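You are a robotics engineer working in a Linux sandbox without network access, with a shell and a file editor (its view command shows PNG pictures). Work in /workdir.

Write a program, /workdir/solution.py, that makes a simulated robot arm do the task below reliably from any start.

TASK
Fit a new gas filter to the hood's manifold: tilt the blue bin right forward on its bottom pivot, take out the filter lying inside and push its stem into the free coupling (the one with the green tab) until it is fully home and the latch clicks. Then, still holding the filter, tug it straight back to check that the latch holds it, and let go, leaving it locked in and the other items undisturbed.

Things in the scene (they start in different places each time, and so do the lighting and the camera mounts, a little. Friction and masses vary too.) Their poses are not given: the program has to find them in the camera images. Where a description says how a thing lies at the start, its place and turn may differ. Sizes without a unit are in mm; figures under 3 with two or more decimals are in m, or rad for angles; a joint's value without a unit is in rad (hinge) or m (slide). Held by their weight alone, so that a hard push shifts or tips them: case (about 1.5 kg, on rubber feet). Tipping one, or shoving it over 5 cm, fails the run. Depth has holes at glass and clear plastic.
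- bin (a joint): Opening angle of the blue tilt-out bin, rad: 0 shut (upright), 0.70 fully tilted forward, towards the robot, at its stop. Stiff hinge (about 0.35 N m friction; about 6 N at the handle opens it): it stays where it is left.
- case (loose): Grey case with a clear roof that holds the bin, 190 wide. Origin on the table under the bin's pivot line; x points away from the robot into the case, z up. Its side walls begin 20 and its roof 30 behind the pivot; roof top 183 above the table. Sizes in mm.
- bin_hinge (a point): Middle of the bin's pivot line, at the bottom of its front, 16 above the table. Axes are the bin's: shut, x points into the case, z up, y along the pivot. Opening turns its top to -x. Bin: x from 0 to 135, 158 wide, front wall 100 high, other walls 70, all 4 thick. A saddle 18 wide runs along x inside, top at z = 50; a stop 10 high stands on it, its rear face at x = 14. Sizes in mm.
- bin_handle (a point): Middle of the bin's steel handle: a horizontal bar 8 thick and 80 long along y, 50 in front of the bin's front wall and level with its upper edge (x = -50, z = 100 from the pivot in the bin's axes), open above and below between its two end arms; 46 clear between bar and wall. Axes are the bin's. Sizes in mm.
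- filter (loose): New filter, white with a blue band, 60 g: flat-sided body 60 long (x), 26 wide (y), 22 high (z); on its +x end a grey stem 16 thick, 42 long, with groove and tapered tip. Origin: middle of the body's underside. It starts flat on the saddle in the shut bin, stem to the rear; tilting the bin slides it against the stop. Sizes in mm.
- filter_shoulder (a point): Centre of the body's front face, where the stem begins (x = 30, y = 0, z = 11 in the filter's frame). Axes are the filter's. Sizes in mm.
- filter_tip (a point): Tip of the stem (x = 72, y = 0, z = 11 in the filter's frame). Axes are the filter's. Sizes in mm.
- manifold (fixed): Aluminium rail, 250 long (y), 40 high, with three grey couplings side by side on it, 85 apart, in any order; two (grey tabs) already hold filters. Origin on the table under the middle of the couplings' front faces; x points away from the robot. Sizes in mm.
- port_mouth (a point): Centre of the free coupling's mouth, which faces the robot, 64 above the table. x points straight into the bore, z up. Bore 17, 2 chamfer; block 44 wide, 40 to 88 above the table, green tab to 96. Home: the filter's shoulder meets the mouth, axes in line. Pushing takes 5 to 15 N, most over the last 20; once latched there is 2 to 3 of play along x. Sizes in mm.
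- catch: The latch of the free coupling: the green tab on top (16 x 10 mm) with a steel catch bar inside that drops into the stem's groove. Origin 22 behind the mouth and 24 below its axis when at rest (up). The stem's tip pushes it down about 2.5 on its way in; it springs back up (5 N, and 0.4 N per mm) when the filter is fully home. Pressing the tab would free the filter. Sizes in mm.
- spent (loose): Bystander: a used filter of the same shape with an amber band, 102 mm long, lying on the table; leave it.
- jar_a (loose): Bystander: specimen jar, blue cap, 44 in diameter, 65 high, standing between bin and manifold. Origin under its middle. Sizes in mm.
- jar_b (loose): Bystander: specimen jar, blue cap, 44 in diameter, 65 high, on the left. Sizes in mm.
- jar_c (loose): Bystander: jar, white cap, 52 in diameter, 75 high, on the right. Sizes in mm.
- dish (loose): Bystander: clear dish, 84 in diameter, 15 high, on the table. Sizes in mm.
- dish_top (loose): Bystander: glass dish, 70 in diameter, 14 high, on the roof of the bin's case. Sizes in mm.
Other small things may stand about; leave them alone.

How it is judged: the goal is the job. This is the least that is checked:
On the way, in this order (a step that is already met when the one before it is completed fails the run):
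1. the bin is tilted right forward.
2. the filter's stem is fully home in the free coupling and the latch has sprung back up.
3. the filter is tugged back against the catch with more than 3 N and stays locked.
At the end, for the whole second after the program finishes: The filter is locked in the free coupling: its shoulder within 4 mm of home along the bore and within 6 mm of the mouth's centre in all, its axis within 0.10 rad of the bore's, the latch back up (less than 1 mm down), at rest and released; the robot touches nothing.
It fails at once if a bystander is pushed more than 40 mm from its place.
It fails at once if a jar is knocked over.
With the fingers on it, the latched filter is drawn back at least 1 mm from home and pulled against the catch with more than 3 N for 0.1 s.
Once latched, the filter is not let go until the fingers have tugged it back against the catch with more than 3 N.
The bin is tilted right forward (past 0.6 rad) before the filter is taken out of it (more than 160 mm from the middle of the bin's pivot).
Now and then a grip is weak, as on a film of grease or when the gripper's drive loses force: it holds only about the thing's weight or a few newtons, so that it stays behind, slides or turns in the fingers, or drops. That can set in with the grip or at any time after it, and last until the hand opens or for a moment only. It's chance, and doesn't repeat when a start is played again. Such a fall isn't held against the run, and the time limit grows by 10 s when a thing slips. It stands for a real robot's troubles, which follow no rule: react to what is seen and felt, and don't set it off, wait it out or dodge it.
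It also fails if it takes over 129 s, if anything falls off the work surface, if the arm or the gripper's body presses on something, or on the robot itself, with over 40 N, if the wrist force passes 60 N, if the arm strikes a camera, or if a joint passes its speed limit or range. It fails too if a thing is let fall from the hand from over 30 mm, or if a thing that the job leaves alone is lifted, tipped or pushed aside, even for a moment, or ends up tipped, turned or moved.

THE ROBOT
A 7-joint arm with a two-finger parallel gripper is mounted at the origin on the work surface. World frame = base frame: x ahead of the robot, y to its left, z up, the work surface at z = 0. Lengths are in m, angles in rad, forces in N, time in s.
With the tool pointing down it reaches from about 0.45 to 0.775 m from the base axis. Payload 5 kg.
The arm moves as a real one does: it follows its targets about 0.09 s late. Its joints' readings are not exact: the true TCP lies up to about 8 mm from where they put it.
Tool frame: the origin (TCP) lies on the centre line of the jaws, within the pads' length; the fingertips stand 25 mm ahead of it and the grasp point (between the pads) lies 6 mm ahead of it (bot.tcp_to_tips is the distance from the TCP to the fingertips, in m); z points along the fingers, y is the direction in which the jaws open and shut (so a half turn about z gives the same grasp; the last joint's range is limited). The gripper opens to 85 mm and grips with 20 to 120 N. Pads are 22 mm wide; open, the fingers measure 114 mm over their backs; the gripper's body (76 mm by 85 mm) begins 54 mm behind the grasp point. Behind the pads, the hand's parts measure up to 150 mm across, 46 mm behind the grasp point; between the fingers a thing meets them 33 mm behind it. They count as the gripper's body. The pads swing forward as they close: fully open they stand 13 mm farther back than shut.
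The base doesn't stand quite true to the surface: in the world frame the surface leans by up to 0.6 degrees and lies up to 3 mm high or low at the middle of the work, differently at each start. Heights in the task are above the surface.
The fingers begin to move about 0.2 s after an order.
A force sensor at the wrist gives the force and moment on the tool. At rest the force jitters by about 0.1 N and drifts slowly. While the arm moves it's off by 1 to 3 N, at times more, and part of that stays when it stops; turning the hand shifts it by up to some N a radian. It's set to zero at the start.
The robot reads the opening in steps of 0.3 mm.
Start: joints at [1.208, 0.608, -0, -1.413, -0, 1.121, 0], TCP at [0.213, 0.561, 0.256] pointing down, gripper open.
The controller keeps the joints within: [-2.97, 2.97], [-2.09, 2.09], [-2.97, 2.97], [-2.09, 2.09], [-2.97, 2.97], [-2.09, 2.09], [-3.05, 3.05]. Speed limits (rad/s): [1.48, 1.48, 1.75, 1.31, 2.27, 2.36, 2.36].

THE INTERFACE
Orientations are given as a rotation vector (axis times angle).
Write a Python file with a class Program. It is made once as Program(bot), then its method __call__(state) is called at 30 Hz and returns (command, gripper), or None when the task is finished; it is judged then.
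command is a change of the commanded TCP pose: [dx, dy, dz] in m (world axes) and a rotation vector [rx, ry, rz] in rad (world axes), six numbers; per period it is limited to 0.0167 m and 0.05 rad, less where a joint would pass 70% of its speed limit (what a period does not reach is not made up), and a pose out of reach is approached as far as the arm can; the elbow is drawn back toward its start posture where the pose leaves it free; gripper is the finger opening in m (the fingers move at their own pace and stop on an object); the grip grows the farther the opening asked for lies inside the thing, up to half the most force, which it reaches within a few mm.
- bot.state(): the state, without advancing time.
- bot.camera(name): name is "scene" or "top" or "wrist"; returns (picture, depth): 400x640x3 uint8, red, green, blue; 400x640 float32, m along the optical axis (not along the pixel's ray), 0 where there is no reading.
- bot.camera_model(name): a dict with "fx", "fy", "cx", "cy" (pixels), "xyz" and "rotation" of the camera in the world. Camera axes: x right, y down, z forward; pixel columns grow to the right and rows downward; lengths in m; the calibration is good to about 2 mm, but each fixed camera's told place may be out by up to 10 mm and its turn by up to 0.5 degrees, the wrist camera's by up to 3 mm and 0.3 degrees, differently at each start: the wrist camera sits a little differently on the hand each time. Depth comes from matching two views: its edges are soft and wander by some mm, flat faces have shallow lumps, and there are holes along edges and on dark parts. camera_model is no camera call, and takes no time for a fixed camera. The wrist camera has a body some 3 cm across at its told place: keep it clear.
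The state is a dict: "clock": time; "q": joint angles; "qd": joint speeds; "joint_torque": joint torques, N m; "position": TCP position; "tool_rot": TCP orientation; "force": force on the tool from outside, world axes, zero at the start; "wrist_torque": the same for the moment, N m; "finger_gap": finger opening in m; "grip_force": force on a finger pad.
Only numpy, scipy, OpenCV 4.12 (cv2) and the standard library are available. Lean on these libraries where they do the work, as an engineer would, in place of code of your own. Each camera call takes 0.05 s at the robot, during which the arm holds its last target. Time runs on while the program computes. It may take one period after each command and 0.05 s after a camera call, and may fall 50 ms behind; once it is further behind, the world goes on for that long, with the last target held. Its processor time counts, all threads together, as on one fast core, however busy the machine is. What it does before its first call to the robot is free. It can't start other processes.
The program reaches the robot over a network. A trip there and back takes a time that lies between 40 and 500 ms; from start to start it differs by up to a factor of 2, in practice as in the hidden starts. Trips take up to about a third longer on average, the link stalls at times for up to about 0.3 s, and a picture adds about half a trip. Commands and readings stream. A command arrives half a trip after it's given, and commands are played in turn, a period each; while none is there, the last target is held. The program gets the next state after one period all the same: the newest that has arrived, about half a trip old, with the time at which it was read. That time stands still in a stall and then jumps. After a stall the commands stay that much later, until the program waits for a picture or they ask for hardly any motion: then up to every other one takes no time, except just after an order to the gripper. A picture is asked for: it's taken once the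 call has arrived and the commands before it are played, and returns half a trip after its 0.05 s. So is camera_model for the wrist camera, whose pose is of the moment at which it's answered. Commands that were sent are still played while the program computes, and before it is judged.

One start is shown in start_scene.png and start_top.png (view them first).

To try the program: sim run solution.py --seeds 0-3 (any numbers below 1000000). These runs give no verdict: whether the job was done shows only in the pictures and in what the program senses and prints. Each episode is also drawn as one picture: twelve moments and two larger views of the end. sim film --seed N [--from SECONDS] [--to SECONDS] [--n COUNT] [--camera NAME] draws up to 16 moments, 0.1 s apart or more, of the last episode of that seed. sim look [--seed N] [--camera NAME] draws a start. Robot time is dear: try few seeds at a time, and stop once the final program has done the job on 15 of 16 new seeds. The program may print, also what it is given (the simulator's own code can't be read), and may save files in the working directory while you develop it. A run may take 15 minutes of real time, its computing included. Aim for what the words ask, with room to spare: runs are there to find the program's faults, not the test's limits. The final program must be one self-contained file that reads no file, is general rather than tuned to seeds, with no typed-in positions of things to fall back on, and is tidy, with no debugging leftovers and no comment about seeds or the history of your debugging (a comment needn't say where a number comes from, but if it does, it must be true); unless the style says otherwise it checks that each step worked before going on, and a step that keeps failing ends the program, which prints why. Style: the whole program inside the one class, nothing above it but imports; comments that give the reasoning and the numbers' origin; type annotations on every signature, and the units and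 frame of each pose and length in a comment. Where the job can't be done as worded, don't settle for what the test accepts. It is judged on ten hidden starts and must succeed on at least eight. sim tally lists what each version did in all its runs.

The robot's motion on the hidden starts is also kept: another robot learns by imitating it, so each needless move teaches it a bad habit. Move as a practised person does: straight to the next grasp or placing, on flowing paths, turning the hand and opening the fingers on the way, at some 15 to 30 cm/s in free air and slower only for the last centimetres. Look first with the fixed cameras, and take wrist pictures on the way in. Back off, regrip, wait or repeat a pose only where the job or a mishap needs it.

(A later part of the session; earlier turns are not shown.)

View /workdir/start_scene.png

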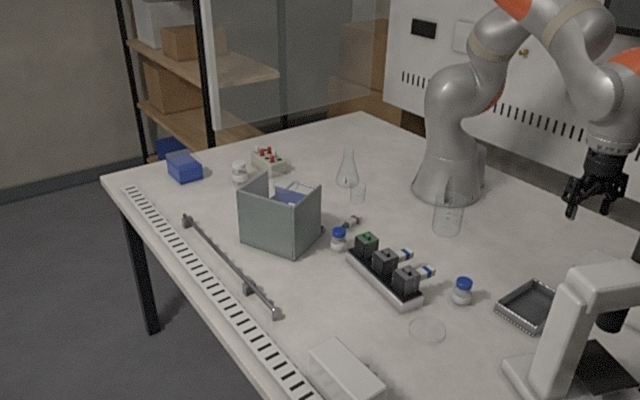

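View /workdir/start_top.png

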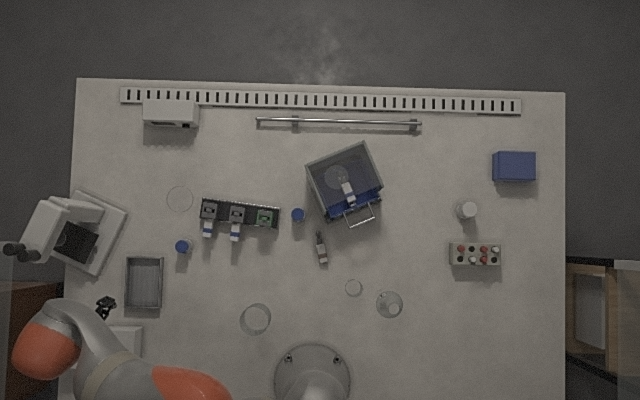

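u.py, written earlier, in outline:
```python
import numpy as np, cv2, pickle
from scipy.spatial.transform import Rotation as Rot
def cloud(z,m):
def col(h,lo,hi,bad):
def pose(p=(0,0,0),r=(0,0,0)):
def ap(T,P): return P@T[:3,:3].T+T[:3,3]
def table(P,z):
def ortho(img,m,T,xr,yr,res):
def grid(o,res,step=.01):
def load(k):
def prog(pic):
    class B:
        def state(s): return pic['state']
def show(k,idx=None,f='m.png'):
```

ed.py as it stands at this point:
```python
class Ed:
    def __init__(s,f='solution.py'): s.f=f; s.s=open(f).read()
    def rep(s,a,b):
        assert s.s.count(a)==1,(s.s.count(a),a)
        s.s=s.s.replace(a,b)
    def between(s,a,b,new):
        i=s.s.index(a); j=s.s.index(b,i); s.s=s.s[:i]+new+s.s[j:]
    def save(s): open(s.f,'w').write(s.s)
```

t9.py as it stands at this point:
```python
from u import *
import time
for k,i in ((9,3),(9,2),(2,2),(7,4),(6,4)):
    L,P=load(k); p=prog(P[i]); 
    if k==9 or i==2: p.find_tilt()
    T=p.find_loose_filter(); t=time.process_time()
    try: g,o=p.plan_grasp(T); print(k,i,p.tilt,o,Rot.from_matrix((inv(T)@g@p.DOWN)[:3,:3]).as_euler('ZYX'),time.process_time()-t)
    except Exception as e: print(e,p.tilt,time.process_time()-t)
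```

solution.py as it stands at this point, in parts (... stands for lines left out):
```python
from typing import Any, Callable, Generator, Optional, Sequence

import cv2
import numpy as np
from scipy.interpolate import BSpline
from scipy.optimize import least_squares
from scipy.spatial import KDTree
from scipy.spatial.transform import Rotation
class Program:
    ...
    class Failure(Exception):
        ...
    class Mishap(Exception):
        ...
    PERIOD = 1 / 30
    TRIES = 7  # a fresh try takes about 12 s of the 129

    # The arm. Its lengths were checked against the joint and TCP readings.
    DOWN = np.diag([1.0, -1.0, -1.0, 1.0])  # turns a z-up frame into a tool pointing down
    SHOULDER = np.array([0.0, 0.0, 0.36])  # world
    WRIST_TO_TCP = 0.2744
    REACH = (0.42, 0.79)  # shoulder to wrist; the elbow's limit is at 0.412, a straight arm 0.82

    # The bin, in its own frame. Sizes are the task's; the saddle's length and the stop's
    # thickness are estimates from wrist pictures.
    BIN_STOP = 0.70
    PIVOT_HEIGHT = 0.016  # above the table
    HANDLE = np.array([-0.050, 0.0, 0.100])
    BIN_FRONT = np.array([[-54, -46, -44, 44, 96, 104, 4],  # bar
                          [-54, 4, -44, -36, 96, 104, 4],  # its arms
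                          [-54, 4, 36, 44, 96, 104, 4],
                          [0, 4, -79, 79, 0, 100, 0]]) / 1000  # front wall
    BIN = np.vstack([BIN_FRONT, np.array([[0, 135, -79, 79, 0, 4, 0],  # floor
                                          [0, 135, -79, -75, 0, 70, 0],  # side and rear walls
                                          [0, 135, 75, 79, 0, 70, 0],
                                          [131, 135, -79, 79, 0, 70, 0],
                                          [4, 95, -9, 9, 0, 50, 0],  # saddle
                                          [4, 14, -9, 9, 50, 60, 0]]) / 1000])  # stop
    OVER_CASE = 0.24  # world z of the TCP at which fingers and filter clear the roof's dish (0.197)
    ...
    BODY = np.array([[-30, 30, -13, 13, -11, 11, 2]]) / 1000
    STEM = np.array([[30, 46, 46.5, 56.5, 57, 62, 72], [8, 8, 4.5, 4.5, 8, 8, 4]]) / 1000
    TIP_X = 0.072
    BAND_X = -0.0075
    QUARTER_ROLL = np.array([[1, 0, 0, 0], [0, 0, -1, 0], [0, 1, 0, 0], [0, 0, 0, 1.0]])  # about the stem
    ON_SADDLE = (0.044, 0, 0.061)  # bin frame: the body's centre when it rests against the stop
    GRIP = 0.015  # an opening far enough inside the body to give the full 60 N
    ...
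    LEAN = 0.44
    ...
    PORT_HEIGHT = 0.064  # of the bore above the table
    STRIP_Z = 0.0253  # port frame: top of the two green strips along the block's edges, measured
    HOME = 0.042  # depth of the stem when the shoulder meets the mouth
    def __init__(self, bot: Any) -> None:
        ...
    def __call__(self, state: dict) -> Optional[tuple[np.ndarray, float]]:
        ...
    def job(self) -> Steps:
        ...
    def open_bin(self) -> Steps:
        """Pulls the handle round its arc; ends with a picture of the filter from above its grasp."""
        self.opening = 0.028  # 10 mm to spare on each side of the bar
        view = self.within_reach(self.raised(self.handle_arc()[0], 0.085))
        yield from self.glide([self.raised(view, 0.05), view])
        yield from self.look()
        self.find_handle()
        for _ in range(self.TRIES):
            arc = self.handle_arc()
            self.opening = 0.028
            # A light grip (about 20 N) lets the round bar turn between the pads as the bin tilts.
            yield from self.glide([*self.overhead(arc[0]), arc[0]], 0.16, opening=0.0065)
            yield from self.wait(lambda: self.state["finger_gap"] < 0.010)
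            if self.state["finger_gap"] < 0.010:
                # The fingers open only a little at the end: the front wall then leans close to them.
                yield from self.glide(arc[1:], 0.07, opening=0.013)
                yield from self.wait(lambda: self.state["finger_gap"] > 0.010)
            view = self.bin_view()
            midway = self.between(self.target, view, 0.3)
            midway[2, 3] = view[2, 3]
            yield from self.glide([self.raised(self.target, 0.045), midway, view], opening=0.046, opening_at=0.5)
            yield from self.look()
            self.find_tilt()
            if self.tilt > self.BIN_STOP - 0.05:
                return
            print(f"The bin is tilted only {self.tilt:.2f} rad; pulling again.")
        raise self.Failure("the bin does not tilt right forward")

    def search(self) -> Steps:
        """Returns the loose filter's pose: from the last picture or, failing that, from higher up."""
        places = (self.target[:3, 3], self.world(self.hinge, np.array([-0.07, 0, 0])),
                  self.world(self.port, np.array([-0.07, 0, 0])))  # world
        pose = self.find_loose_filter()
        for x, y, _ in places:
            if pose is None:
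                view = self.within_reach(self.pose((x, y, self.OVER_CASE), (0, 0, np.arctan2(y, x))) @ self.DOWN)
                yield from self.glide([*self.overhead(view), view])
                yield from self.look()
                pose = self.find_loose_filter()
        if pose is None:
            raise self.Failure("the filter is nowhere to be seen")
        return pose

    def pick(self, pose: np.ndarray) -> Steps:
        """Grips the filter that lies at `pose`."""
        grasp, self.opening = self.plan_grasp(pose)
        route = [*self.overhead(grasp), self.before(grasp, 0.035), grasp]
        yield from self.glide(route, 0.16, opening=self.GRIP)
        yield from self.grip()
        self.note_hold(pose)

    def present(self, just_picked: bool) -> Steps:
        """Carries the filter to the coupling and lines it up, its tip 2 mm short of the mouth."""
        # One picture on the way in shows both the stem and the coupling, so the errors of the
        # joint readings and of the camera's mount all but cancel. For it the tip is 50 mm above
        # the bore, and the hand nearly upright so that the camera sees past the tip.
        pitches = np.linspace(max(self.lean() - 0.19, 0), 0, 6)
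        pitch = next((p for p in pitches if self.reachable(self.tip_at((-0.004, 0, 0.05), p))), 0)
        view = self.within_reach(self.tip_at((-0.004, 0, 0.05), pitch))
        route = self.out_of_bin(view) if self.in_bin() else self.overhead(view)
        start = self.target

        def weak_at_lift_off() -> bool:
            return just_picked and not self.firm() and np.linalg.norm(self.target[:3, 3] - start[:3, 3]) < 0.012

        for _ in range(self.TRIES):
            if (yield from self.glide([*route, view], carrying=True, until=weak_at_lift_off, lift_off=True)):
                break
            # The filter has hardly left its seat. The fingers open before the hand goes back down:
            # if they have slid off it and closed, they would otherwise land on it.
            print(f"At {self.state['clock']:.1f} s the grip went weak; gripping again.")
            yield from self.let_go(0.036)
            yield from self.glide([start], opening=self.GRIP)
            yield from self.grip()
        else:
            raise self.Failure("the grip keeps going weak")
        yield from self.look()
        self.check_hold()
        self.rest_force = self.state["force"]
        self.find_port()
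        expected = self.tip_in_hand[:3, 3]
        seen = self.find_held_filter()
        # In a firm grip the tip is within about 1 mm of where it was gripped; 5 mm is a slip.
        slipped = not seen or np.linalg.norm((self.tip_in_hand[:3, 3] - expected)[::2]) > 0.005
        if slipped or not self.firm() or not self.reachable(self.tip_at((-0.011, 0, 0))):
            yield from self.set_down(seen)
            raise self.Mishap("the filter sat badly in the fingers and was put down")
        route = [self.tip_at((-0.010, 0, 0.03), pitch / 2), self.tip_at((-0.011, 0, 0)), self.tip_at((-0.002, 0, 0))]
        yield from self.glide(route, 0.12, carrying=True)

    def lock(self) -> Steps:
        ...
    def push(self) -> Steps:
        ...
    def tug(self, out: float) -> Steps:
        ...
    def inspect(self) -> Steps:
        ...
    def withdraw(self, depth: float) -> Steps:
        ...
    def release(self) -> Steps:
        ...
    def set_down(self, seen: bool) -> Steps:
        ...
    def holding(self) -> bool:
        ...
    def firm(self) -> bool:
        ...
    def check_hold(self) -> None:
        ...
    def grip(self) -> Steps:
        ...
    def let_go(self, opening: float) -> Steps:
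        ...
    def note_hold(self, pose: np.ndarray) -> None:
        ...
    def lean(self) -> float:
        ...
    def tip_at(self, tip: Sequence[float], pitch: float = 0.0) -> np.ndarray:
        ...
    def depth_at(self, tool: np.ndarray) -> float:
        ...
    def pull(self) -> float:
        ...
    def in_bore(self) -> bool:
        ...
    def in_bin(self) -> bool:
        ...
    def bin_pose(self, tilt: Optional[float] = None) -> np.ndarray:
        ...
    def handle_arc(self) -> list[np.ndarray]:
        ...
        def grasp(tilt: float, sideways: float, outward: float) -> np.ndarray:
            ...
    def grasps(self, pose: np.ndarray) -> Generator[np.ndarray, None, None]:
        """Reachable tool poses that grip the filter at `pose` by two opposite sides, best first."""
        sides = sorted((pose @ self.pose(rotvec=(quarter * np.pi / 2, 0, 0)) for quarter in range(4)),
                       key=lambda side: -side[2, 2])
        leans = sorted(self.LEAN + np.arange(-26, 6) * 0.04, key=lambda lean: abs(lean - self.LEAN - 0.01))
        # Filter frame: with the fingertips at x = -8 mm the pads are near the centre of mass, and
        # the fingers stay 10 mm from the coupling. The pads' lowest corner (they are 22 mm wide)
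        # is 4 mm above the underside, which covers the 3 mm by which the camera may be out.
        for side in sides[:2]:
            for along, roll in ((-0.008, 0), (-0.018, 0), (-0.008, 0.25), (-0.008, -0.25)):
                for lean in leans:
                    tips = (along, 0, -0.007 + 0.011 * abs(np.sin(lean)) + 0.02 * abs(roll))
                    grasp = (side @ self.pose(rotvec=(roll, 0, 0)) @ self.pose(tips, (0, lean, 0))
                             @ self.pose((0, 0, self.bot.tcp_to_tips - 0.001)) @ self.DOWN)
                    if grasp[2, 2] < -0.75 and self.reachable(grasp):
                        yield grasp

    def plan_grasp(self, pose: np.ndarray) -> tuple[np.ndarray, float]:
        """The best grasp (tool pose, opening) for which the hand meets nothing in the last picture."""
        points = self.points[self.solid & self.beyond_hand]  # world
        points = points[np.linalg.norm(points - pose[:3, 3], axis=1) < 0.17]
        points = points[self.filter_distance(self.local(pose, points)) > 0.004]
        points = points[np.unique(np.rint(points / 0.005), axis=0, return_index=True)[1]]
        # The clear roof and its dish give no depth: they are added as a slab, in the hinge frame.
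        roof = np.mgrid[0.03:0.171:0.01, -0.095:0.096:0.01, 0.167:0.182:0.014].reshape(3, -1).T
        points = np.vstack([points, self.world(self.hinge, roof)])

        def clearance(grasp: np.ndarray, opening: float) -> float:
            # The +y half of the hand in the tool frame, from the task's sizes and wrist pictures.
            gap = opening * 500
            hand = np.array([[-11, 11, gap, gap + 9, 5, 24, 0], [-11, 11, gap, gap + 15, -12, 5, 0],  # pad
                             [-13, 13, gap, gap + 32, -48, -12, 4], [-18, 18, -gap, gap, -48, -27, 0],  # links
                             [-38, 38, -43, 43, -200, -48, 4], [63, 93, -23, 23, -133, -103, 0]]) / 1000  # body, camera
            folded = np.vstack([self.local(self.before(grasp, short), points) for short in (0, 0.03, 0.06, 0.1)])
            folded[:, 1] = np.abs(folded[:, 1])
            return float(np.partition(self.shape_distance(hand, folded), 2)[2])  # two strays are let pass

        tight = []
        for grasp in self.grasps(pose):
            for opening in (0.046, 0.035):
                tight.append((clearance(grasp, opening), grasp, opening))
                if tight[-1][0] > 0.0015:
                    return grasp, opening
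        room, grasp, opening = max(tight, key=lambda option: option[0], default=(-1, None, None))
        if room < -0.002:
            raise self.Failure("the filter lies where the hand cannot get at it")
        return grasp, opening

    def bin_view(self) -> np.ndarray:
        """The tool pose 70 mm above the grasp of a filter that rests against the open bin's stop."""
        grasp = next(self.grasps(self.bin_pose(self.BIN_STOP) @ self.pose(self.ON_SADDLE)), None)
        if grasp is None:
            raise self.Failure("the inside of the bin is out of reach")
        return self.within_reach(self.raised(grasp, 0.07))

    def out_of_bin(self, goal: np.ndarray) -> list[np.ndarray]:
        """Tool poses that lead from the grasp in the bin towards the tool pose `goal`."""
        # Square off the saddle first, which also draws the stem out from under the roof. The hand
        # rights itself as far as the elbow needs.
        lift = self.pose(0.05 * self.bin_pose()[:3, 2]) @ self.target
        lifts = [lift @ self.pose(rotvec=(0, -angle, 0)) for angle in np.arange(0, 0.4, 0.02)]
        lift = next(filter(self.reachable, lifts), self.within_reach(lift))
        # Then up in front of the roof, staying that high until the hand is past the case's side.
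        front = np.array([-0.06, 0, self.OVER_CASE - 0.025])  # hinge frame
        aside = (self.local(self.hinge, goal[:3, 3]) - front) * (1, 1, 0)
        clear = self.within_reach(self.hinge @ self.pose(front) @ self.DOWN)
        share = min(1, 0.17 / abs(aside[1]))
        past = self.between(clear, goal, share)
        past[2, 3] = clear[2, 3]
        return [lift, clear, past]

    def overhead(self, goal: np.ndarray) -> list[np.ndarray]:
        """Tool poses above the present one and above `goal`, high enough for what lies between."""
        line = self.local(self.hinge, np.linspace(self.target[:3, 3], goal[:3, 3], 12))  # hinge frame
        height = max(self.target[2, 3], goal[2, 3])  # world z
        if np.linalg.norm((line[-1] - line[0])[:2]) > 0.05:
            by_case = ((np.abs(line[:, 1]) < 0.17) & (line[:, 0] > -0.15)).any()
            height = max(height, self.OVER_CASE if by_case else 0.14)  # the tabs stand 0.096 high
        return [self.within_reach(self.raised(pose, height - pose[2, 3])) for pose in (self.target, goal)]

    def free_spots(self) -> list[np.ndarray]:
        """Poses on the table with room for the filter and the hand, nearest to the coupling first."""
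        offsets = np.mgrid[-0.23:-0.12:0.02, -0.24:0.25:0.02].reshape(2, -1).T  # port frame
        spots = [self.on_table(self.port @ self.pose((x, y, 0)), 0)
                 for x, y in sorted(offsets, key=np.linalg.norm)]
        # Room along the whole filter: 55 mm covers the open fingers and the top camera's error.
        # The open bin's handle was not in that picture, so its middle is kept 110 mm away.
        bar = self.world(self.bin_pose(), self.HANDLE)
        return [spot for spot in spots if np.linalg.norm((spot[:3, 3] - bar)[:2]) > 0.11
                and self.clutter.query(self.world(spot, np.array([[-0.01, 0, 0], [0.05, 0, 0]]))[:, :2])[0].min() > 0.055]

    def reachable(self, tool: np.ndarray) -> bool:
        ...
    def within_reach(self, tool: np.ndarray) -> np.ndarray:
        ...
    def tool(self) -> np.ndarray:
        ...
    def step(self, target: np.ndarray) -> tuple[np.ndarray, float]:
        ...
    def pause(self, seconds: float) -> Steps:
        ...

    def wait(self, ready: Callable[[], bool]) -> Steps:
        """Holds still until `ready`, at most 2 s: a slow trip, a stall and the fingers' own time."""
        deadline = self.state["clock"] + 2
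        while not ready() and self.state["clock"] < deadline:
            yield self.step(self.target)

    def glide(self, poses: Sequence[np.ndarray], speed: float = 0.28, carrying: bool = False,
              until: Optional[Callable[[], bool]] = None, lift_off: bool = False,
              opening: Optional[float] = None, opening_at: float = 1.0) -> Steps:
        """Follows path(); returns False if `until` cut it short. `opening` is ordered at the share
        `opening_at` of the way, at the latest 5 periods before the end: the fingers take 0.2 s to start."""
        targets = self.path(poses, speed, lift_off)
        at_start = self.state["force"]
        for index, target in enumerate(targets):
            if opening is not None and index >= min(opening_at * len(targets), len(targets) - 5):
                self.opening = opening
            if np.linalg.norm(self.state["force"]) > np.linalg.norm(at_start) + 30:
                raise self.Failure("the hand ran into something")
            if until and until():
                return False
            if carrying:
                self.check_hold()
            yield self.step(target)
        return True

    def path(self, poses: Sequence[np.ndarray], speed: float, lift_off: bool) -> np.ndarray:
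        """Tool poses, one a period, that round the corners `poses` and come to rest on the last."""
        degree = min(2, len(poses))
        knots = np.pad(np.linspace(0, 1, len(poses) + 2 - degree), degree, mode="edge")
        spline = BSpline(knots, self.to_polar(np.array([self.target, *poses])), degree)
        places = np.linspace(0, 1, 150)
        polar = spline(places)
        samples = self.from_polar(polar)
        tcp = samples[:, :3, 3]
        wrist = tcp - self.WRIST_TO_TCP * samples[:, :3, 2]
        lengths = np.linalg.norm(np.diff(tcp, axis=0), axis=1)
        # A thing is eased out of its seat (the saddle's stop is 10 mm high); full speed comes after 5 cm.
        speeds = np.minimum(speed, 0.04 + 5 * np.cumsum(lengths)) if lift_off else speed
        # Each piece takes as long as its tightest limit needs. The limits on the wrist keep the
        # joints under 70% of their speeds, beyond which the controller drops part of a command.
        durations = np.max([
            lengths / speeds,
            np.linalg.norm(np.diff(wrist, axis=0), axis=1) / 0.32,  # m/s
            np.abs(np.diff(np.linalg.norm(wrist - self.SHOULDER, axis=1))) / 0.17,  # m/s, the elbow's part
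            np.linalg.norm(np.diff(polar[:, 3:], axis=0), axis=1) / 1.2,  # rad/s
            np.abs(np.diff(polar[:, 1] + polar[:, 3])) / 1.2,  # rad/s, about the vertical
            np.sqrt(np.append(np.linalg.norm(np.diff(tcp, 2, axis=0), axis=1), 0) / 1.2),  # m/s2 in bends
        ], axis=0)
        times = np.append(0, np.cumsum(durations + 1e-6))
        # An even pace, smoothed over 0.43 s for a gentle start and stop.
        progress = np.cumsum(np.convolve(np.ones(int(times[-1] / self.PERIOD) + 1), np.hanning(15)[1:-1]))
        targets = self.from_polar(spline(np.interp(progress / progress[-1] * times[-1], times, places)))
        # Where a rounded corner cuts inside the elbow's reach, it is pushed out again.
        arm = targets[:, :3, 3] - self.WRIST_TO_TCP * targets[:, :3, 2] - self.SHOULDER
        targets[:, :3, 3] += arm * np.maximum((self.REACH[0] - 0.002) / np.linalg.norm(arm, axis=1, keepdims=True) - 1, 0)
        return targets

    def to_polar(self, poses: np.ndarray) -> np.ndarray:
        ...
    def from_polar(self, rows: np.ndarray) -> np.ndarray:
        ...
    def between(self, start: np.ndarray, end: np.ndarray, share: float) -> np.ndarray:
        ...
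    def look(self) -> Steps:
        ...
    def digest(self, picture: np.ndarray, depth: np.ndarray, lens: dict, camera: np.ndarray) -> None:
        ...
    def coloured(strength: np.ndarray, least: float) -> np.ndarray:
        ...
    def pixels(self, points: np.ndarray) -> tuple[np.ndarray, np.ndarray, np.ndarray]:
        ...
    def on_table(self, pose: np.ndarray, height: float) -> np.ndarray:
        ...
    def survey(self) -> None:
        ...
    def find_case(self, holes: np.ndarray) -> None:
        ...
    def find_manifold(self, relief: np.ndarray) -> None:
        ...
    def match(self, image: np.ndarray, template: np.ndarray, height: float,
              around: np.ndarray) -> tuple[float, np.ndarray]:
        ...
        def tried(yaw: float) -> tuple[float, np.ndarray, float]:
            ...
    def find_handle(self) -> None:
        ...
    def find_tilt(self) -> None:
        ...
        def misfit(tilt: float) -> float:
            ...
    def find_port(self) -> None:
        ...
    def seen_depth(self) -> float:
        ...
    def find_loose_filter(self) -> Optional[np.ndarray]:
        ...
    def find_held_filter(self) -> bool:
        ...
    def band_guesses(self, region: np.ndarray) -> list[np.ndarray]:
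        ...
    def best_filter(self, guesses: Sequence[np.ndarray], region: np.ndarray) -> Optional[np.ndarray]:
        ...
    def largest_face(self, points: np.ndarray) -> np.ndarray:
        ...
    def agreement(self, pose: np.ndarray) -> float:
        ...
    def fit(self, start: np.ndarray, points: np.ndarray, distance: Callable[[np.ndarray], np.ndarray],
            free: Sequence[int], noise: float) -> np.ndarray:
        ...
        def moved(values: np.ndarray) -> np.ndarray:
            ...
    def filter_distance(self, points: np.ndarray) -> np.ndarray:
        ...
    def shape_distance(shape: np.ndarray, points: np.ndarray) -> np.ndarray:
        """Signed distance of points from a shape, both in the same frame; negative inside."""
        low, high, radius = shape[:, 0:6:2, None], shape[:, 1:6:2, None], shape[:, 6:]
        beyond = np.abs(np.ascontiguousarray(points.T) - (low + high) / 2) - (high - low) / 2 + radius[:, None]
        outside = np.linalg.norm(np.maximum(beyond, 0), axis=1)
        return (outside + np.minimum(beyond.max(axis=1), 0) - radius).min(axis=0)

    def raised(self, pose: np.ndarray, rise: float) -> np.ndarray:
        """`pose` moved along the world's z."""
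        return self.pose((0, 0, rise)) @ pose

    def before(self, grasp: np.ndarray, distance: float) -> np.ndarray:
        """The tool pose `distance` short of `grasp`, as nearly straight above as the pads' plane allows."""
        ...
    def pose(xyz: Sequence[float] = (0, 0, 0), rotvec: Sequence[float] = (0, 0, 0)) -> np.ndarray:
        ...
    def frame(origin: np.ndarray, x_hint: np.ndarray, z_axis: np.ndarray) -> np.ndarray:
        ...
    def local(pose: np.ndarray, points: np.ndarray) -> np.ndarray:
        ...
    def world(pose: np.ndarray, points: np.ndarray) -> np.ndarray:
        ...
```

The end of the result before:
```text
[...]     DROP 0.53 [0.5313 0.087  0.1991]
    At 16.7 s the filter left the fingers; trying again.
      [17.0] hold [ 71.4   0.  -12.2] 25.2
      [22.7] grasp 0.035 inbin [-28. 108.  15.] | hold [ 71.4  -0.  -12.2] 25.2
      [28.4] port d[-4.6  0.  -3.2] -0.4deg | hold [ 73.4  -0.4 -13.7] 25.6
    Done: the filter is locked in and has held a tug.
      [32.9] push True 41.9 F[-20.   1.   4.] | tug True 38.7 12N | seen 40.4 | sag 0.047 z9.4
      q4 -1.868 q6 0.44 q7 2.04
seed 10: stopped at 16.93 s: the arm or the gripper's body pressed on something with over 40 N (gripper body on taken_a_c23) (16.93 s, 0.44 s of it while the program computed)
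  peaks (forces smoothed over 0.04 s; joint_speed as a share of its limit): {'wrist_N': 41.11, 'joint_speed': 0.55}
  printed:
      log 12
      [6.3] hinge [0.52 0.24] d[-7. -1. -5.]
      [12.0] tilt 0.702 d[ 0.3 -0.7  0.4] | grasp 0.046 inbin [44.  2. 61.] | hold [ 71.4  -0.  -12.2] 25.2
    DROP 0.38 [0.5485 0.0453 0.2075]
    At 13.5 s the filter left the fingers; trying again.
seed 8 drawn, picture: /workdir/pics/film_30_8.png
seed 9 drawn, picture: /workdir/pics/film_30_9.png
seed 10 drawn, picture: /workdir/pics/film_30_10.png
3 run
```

```bash
cd /workdir; python3 -c "
from u import *
show(13,[3,4],'a.png'); show(12,[3],'b.png'); show(14,[3],'c.png')
cv2.imwrite('m.png',np.vstack([cv2.imread(f+'.png') for f in 'abc']))
for k,i in ((13,4),(12,3)):
    L,P=load(k); p=prog(P[i]); T=p.find_loose_filter(); print(inv(p.port)@T); g,o=p.plan_grasp(T); print(inv(p.port)@g,o)
trace(13,25,28,'port',6); trace(12,15,17,'port',6)
"
```

View /workdir/m.png

View /workdir/pics/film_30_8.png

```text
[[-0.8908  0.0058 -0.4543  0.0899]
 [ 0.4544  0.0079 -0.8908  0.2686]
 [-0.0016 -1.     -0.0097 -0.0502]
 [ 0.      0.      0.      1.    ]]
[[-0.7111  0.4543  0.5366  0.0841]
 [ 0.3692  0.8908 -0.265   0.2713]
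 [-0.5984  0.0097 -0.8011 -0.0314]
 [ 0.      0.      0.      1.    ]] 0.035
[[ 0.9909  0.1346 -0.0034  0.0332]
 [-0.1346  0.9909 -0.0009  0.2504]
 [ 0.0032  0.0013  1.     -0.0509]
 [ 0.      0.      0.      1.    ]]
[[ 0.9633 -0.1346 -0.2322  0.0309]
 [-0.1305 -0.9909  0.0329  0.2507]
 [-0.2345 -0.0013 -0.9721 -0.032 ]
 [ 0.      0.      0.      1.    ]] 0.046
25.01 cmd [ 25.7 301.3 -49.7] is [ 25.94 301.25 -50.17] F [0.9 1.4 6.1] M [0.05 0.24 0.  ] op 15.0 gap 20.8 g 60
25.18 cmd [ 25.7 301.1 -41.2] is [ 25.96 301.31 -50.15] F [0.6 2.1 6.9] M [0.11 0.2  0.05] op 15.0 gap 20.8 g 60
25.41 cmd [ 25.4 298.1 -10.3] is [ 25.97 301.37 -50.09] F [2.2 2.1 4.5] M [0.26 0.17 0.15] op 15.0 gap 20.8 g 60
25.62 cmd [ 25.9 283.4  31.2] is [ 25.63 301.29 -46.33] F [ 2.   1.3 -0.9] M [0.34 0.7  0.03] op 15.0 gap 20.8 g 59
25.79 cmd [ 28.2 265.9  51.4] is [ 25.42 300.48 -31.41] F [ 1.5  0.8 -1. ] M [0.36 0.71 0.04] op 15.0 gap 20.8 g 59
26.01 cmd [ 31.5 246.2  63.5] is [ 25.89 294.04   1.95] F [2.8 1.9 0.9] M [0.41 0.61 0.06] op 15.0 gap 20.8 g 59
26.06 cmd [ 35.2 223.7  71.1] is [ 26.13 291.52   7.94] F [2.3 1.9 0.9] M [0.41 0.59 0.04] op 15.0 gap 20.8 g 59
26.42 cmd [ 38.2 198.4  75.8] is [ 28.51 264.99  38.89] F [ 2.  -1.   1.5] M [ 0.39  0.36 -0.03] op 15.0 gap 20.8 g 59
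26.62 cmd [ 39.7 170.1  78.6] is [ 30.56 252.34  46.15] F [0. 2. 1.] M [ 0.57  0.34 -0.01] op 15.0 gap 20.4 g 60
26.82 cmd [ 38.8 139.2  80.4] is [ 33.44 231.7   53.04] F [16.7  9.  -1.2] M [ 2.21 -3.01  1.28] op 15.0 gap 20.4 g 60
15.00 cmd [ 63.9 141.9 102.8] is [ 63.82 141.8  102.77] F [ 0.4  0.8 -0.2] M [-0.01 -0.16 -0.01] op 46.0 gap 60.0 g 0
15.15 cmd [ 70.2 155.  101.7] is [ 63.81 141.8  102.77] F [ 0.4  0.8 -0.2] M [-0.01 -0.17  0.  ] op 46.0 gap 60.0 g 0
15.38 cmd [ 81.8 182.3  99.6] is [ 63.92 142.   102.75] F [-0.2  0.4 -0.2] M [-0.03 -0.16 -0.01] op 46.0 gap 51.6 g 0
15.58 cmd [ 91.7 210.   95.3] is [ 69.78 154.1  101.82] F [ 0.6 -0.8  0.8] M [-0.04 -0.15  0.  ] op 46.0 gap 45.9 g 0
15.78 cmd [ 98.8 233.8  77.8] is [ 81.16 180.55  99.76] F [ 0.1 -0.6  0.1] M [-0.02 -0.21  0.  ] op 46.0 gap 45.9 g 0
15.99 cmd [101.3 241.5  47.4] is [ 91.34 208.7   95.46] F [ 0.1 -0.1  2. ] M [-0.02 -0.23 -0.02] op 46.0 gap 45.9 g 0
16.15 cmd [101.7 241.2  15.8] is [ 97.51 228.6   83.55] F [1.6 0.5 1.1] M [ 0.   -0.27 -0.02] op 46.0 gap 45.9 g 0
16.38 cmd [102.2 241.  -15.6] is [101.24 241.22  51.54] F [0.3 1.1 0.5] M [-0.01 -0.27  0.01] op 46.0 gap 45.9 g 0
16.59 cmd [102.5 241.  -35.3] is [101.78 241.32  17.28] F [0.5 0.5 0.8] M [-0.05 -0.26  0.01] op 15.0 gap 45.9 g 0
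```

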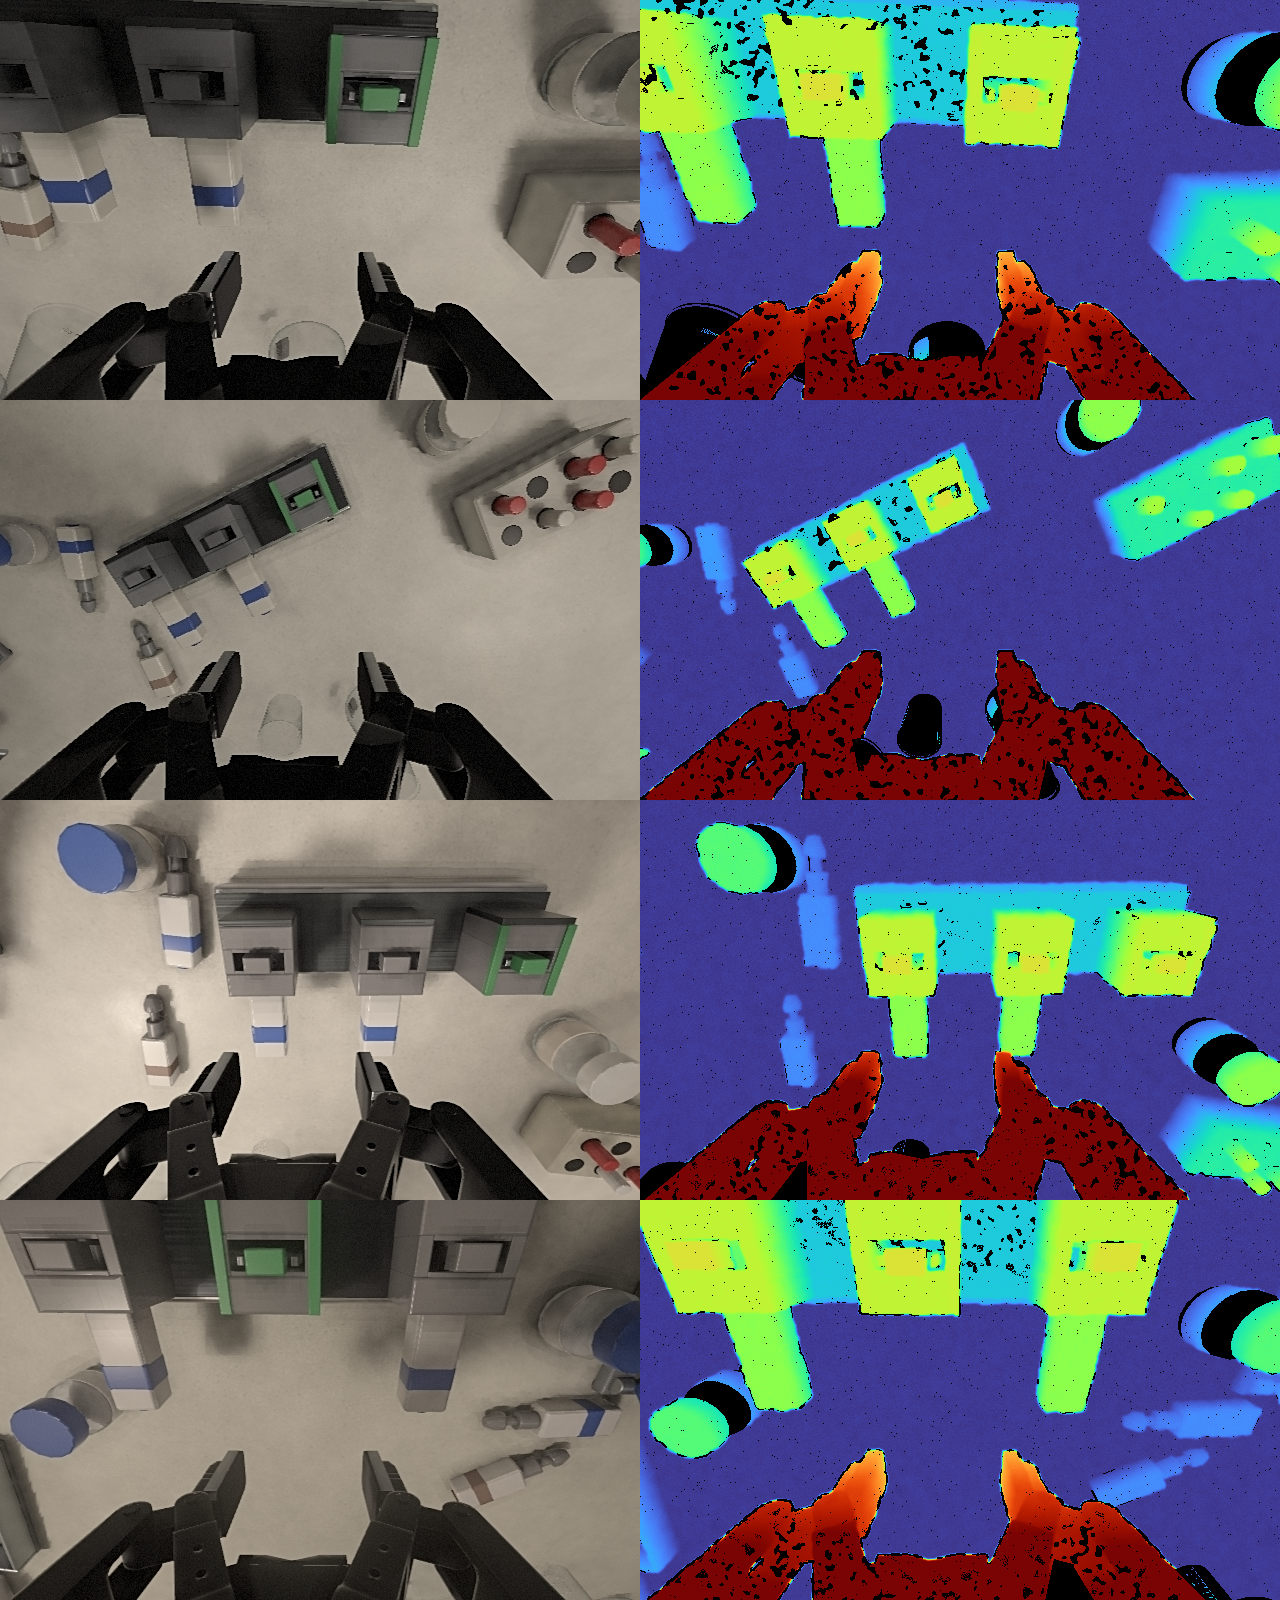

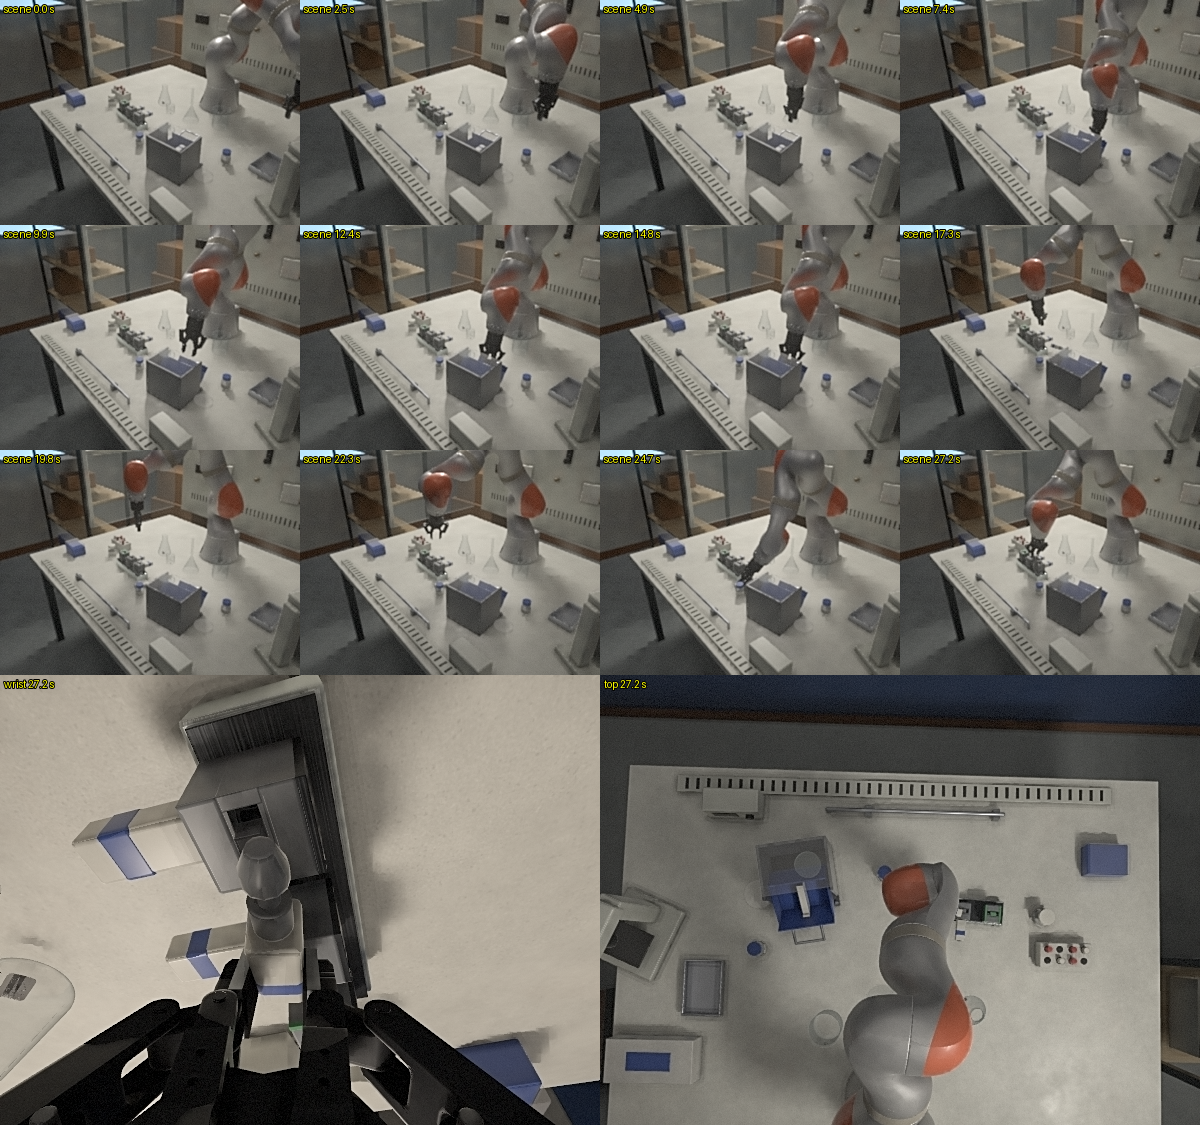

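```bash
cd /workdir; python3 - <<'E'
from ed import Ed
e=Ed()
e.between("    def pick(self","    def present(self",'''    def pick(self, pose: np.ndarray) -> Steps:
        """Grips the filter that lies at `pose`."""
        grasp, self.opening = self.plan_grasp(pose)
        if np.linalg.norm((grasp - self.target)[:2, 3]) > 0.04 or np.abs(grasp - self.target)[:3, :3].max() > 0.3:
            # Seen from afar or askew, it is placed again from above the grasp.
            view = self.within_reach(self.before(grasp, 0.09))
            yield from self.glide([*self.overhead(view), view], self.CAREFUL)
            yield from self.look()
            closer = self.find_loose_filter()
            if closer is not None and np.linalg.norm((closer - pose)[:3, 3]) < 0.02:
                closer = min(self.rolls(closer), key=lambda rolled: np.linalg.norm(rolled - pose))
                pose, grasp = closer, closer @ np.linalg.inv(pose) @ grasp
        height = self.target[2, 3] - grasp[2, 3]
        route = [self.before(grasp, max(height - 0.01, 0.04)), self.before(grasp, 0.03), grasp]
        yield from self.glide(route, 0.16, opening=self.GRIP)
        yield from self.grip()
        self.note_hold(pose)

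''')
e.rep('''        route = self.out_of_bin(view) if self.in_bin() else self.overhead(view)
''','''        route, speed = (self.out_of_bin(view), self.BRISK) if self.in_bin() else (self.overhead(view), self.CAREFUL)
''')
e.rep("self.glide([*route, view], carrying=True, until","self.glide([*route, view], speed, carrying=True, until")
e.rep('''                yield from self.glide([*self.overhead(view), view])
''','''                yield from self.glide([*self.overhead(view), view], self.CAREFUL)
''')
e.rep("speed: float = 0.28,","speed: float = BRISK,")
e.rep('''    REACH = (0.42''','''    BRISK, CAREFUL = 0.28, 0.18  # m/s in free air; the second for the wide turns that a mishap may need
    REACH = (0.42''')
e.rep('''            yield from self.glide([*self.overhead(arc[0]), arc[0]], 0.16, opening=0.0065)''',
'''            over = self.within_reach(self.raised(arc[0], max(self.target[2, 3] - arc[0][2, 3] - 0.02, 0.04)))
            yield from self.glide([over, self.raised(arc[0], 0.03), arc[0]], 0.16, opening=0.0065)''')
e.rep('''        sides = sorted((pose @ self.pose(rotvec=(quarter * np.pi / 2, 0, 0)) for quarter in range(4)),
                       key=lambda side: -side[2, 2])
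        leans = sorted(self.LEAN + np.arange(-26, 6) * 0.04, key=lambda lean: abs(lean - self.LEAN - 0.01))
''','''        sides = sorted(self.rolls(pose), key=lambda side: -side[2, 2])
        leans = self.LEAN + np.array([0, 0.04, 0.08, 0.12, 0.16, 0.2, -0.1, -0.2, -0.3, -0.44, -0.6, -0.8, -1.0])
''')
e.rep("(-0.008, 0.25), (-0.008, -0.25))","(-0.008, 0.25), (-0.008, -0.25), (-0.018, 0.25), (-0.018, -0.25))")
e.rep('''            for along, roll in ((-0.008, 0), (-0.018, 0), (-0.008, 0.25), (-0.008, -0.25), (-0.018, 0.25), (-0.018, -0.25)):
''','''            for roll, along in product((0, 0.25, -0.25), (-0.008, -0.018)):
''')
e.rep("from typing import","from itertools import product\nfrom typing import")
e.between("        points = self.points[self.solid & self.beyond_hand]","    def bin_view",'''        # The table is taken 3 mm lower, as grasps() has allowed for the camera's error there already.
        seen = self.solid & self.beyond_hand
        points = self.points[seen] - np.outer(self.heights[seen] < 0.004, (0, 0, 0.003))  # world
        points = points[np.linalg.norm((points - pose[:3, 3])[:, :2], axis=1) < np.where(points[:, 2] < 0.01, 0.06, 0.2)]
        points = points[self.filter_distance(self.local(pose, points)) > 0.004]
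        points = points[np.unique(np.rint(points / 0.005), axis=0, return_index=True)[1]]
        # The clear roof and its dish give no depth: they are added as a slab, in the hinge frame.
        roof = np.mgrid[0.03:0.171:0.01, -0.095:0.096:0.01, 0.167:0.182:0.014].reshape(3, -1).T
        points = np.vstack([points, self.world(self.hinge, roof)])

        def clearance(grasp: np.ndarray, opening: float) -> float:
            # The +y half of the hand in the tool frame, from the task's sizes and wrist pictures.
            gap = opening * 500  # mm from the centre line to a pad
            hand = np.array([[-11, 11, gap, gap + 9, 5, 24, 0],  # fingertip
                             [-11, 11, gap, gap + 15, -12, 5, 0],  # pad
                             [-13, 13, gap, gap + 32, -36, -12, 4],  # knuckle
                             [-19, 19, -gap, 55 + gap / 2, -90, -27, 4],  # links and palm
                             [-38, 38, -43, 43, -200, -48, 4],  # body
                             [63, 93, -23, 23, -133, -103, 0]]) / 1000  # camera
            folded = np.vstack([self.local(self.before(grasp, short), points) for short in (0, 0.04, 0.09)])
            folded[:, 1] = np.abs(folded[:, 1])
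            return float(np.partition(self.shape_distance(hand, folded), 2)[2])  # two strays are let pass

        tight = []
        for grasp, opening in product(self.grasps(pose), (0.046, 0.035)):
            tight.append((clearance(grasp, opening), grasp, opening))
            if tight[-1][0] > 0.004:  # more than the camera may be out
                return grasp, opening
        room, grasp, opening = max(tight, key=lambda option: option[0], default=(-1, None, None))
        if room < -0.001:
            raise self.Failure("the filter lies where the hand cannot get at it")
        return grasp, opening

''')
e.between("        aside = (self.local(self.hinge, goal","    def free_spots",'''        clear = self.within_reach(self.hinge @ self.pose(front) @ self.DOWN)
        aside = abs(self.local(self.hinge, goal[:3, 3])[1])
        route = [lift, clear]
        # From there it sinks towards the goal, 0.12 in front of the manifold: over open table, and
        # not over the fitted filters, should it drop.
        for reached, height in ((min(0.17, 0.8 * aside), clear[2, 3]), (aside - 0.07, goal[2, 3] + 0.025)):
            if reached > 0.2 or len(route) == 2:
                corner = self.between(clear, goal, reached / aside)
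                corner[:3, 3] = clear[:3, 3] + (goal - clear)[:3, 3] * reached / aside
                corner[:3, 3] -= self.port[:3, 0] * np.clip(self.local(self.port, corner[:3, 3])[0] + 0.12, 0, 0.05)
                corner[2, 3] = height
                route.append(corner)
        return route

    def overhead(self, goal: np.ndarray) -> list[np.ndarray]:
        """Tool poses that lead straight up, across above what lies between, and down towards `goal`."""
        line = self.local(self.hinge, np.linspace(self.target[:3, 3], goal[:3, 3], 12))  # hinge frame
        height = max(self.target[2, 3], goal[2, 3])  # world z
        if np.linalg.norm((line[-1] - line[0])[:2]) > 0.08 or np.abs(goal - self.target)[:3, :3].max() > 0.6:
            by_case = ((np.abs(line[:, 1]) < 0.17) & (line[:, 0] > -0.15)).any()
            height = max(height, self.OVER_CASE if by_case else 0.17)  # the tabs stand 0.096 high
        return [self.within_reach(self.raised(pose, share * (height - pose[2, 3])))
                for pose, share in ((self.target, 0.7), (self.target, 1), (goal, 1), (goal, 0.7))]

''')
e.rep('''/ 0.32,  # m/s''','''/ max(1.15 * speed, 0.15),  # m/s''')
e.rep('''        # Each piece takes as long''','''        turn_rate = max(4.3 * speed, 0.5)  # rad/s: 1.2 at a brisk pace
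        # Each piece takes as long''')
e.rep("axis=1) / 1.2,  # rad/s\n","axis=1) / turn_rate,\n")
e.rep("/ 1.2,  # rad/s, about the vertical","/ turn_rate,  # about the vertical")
e.rep('''    def raised(self''','''    def rolls(self, pose: np.ndarray) -> list[np.ndarray]:
        """A filter's pose at each quarter turn about its stem."""
        return [pose @ np.linalg.matrix_power(self.QUARTER_ROLL, quarters) for quarters in range(4)]

    def raised(self''')
e.save()
E
cat > t9.py <<'E'
from u import *
import time
for k,i in ((9,3),(9,2),(2,2),(7,4),(6,4),(13,4),(12,3),(14,3)):
    L,P=load(k); p=prog(P[i]); 
    if k==9 or i==2: p.find_tilt()
    T=p.find_loose_filter(); t=time.process_time()
    try: g,o=p.plan_grasp(T); print(k,i,p.tilt,o,Rot.from_matrix((inv(T)@g@p.DOWN)[:3,:3]).as_euler('ZYX'),p.local(T,g[:3,3]),time.process_time()-t)
    except Exception as e: print(e,p.tilt,time.process_time()-t)
# carry-path clearance to the case, for every logged layout
import solution
CASE=np.array([[20,170,-95,-91,-16,167,0],[20,170,91,95,-16,167,0],[30,170,-95,95,163,181,0]])/1000
for k in (2,3,4,5,8,9,10,11,12,13,14):
    L,P=load(k); p=prog(P[2]); p.find_tilt(); T=p.find_loose_filter(); g,o=p.plan_grasp(T); p.target=g; p.note_hold(T)
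    view=p.within_reach(p.tip_at((-.004,0,.05),.25)); path=p.path([*p.out_of_bin(view),view],.28,True)
    fil=np.array([(x,y,z) for x in(-.102,-.042) for y in(-.013,.013) for z in(-.011,.011)]+[(0,0,.004),(0,0,-.004),(-.01,0,.008)])
    hand=np.array([(x,y,z) for x in(-38,38) for y in(-43,43) for z in(-48,-100)]+[(x,y,-33) for x in(-19,19) for y in(-62,62)]+[(x,y,24) for x in(-11,11) for y in(-22,22)]+[(93,y,-103) for y in(-7,23)])/1000
    f=min(p.shape_distance(CASE,p.local(p.hinge,ap(A@p.tip_in_hand,fil))).min() for A in path)
    fb=min(p.shape_distance(p.BIN[:8],p.local(p.bin_pose(),ap(A@p.tip_in_hand,fil))).min() for A in path)
    h=min(p.shape_distance(CASE,p.local(p.hinge,ap(A,hand))).min() for A in path)
    print(k,f'filter-case {f*1e3:.0f} filter-bin {fb*1e3:.0f} hand-case {h*1e3:.0f} t {len(path)/30:.1f}',(p.local(p.port,path[::14,:3,3])*1e3).round().astype(int).tolist())
E
OMP_NUM_THREADS=1 python3 t9.py
```

```text
the filter lies where the hand cannot get at it 0.5299909183058205 0.084137662
9 2 0.6989647745541641 0.046 [-0.    0.44 -0.  ] [0.0022 0.     0.0194] 0.026185080000000083
2 2 0.6800293240897608 0.046 [ 0.    0.48 -0.  ] [0.0031 0.     0.0194] 0.023772228999999978
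7 4 0.7018123497600403 0.046 [-0.    0.44 -0.  ] [0.0022 0.     0.0194] 0.027580570999999998
6 4 0.703315384141654 0.046 [ 0.    0.44 -0.  ] [ 0.0022 -0.      0.0194] 0.041128845999999886
13 4 0.7023009877958208 0.035 [0.5854 0.1402 1.3631] [ 0.0056 -0.0233  0.0059] 0.07700564899999995
12 3 0.7017351881905632 0.046 [-0.   -0.56  0.  ] [-0.0207 -0.      0.0192] 0.052056270000000016
14 3 0.7000072070572145 0.035 [-0.116   0.4254 -0.2751] [0.0022 0.006  0.0236] 0.05838686199999987
2 filter-case 5 filter-bin 9 hand-case 21 t 2.2 [[-61, -258, 44], [-78, -262, 69], [-102, -241, 159], [-104, -117, 150], [-82, -19, 72]]
3 filter-case 4 filter-bin 10 hand-case 24 t 2.4 [[-17, 298, 43], [-35, 300, 69], [-66, 268, 159], [-104, 154, 159], [-107, 60, 81], [-76, 0, 52]]
4 filter-case 7 filter-bin 9 hand-case 26 t 3.0 [[11, -495, 43], [-7, -499, 69], [-37, -470, 159], [-74, -347, 161], [-87, -223, 128], [-95, -101, 86], [-79, -5, 53]]
5 filter-case 6 filter-bin 10 hand-case 26 t 2.2 [[-129, 262, 43], [-146, 257, 69], [-157, 224, 160], [-115, 105, 148], [-81, 14, 67]]
8 filter-case 7 filter-bin 9 hand-case 26 t 2.5 [[-5, -313, 44], [-22, -318, 70], [-52, -292, 159], [-95, -172, 161], [-109, -72, 88], [-77, -2, 52]]
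9 filter-case 7 filter-bin 10 hand-case 26 t 2.3 [[-95, 302, 44], [-114, 301, 71], [-130, 267, 161], [-119, 140, 155], [-100, 46, 72]]
10 filter-case 6 filter-bin 9 hand-case 25 t 2.6 [[-209, 364, 45], [-227, 359, 71], [-231, 325, 162], [-174, 209, 160], [-129, 103, 102], [-80, 7, 54]]
11 filter-case 7 filter-bin 9 hand-case 27 t 3.0 [[-104, -515, 44], [-120, -507, 70], [-131, -464, 161], [-112, -337, 161], [-102, -213, 127], [-99, -91, 84], [-77, -2, 52]]
12 filter-case 6 filter-bin 10 hand-case 25 t 3.1 [[21, 511, 44], [2, 513, 70], [-29, 483, 160], [-68, 360, 162], [-81, 235, 130], [-93, 112, 89], [-81, 9, 54]]
13 filter-case 7 filter-bin 9 hand-case 27 t 3.1 [[-5, 529, 43], [-24, 526, 69], [-50, 491, 159], [-83, 367, 163], [-90, 242, 132], [-96, 119, 92], [-81, 10, 55]]
14 filter-case 6 filter-bin 10 hand-case 26 t 2.4 [[-93, -342, 44], [-112, -341, 70], [-129, -310, 160], [-118, -182, 157], [-110, -75, 87], [-77, 0, 52]]
```

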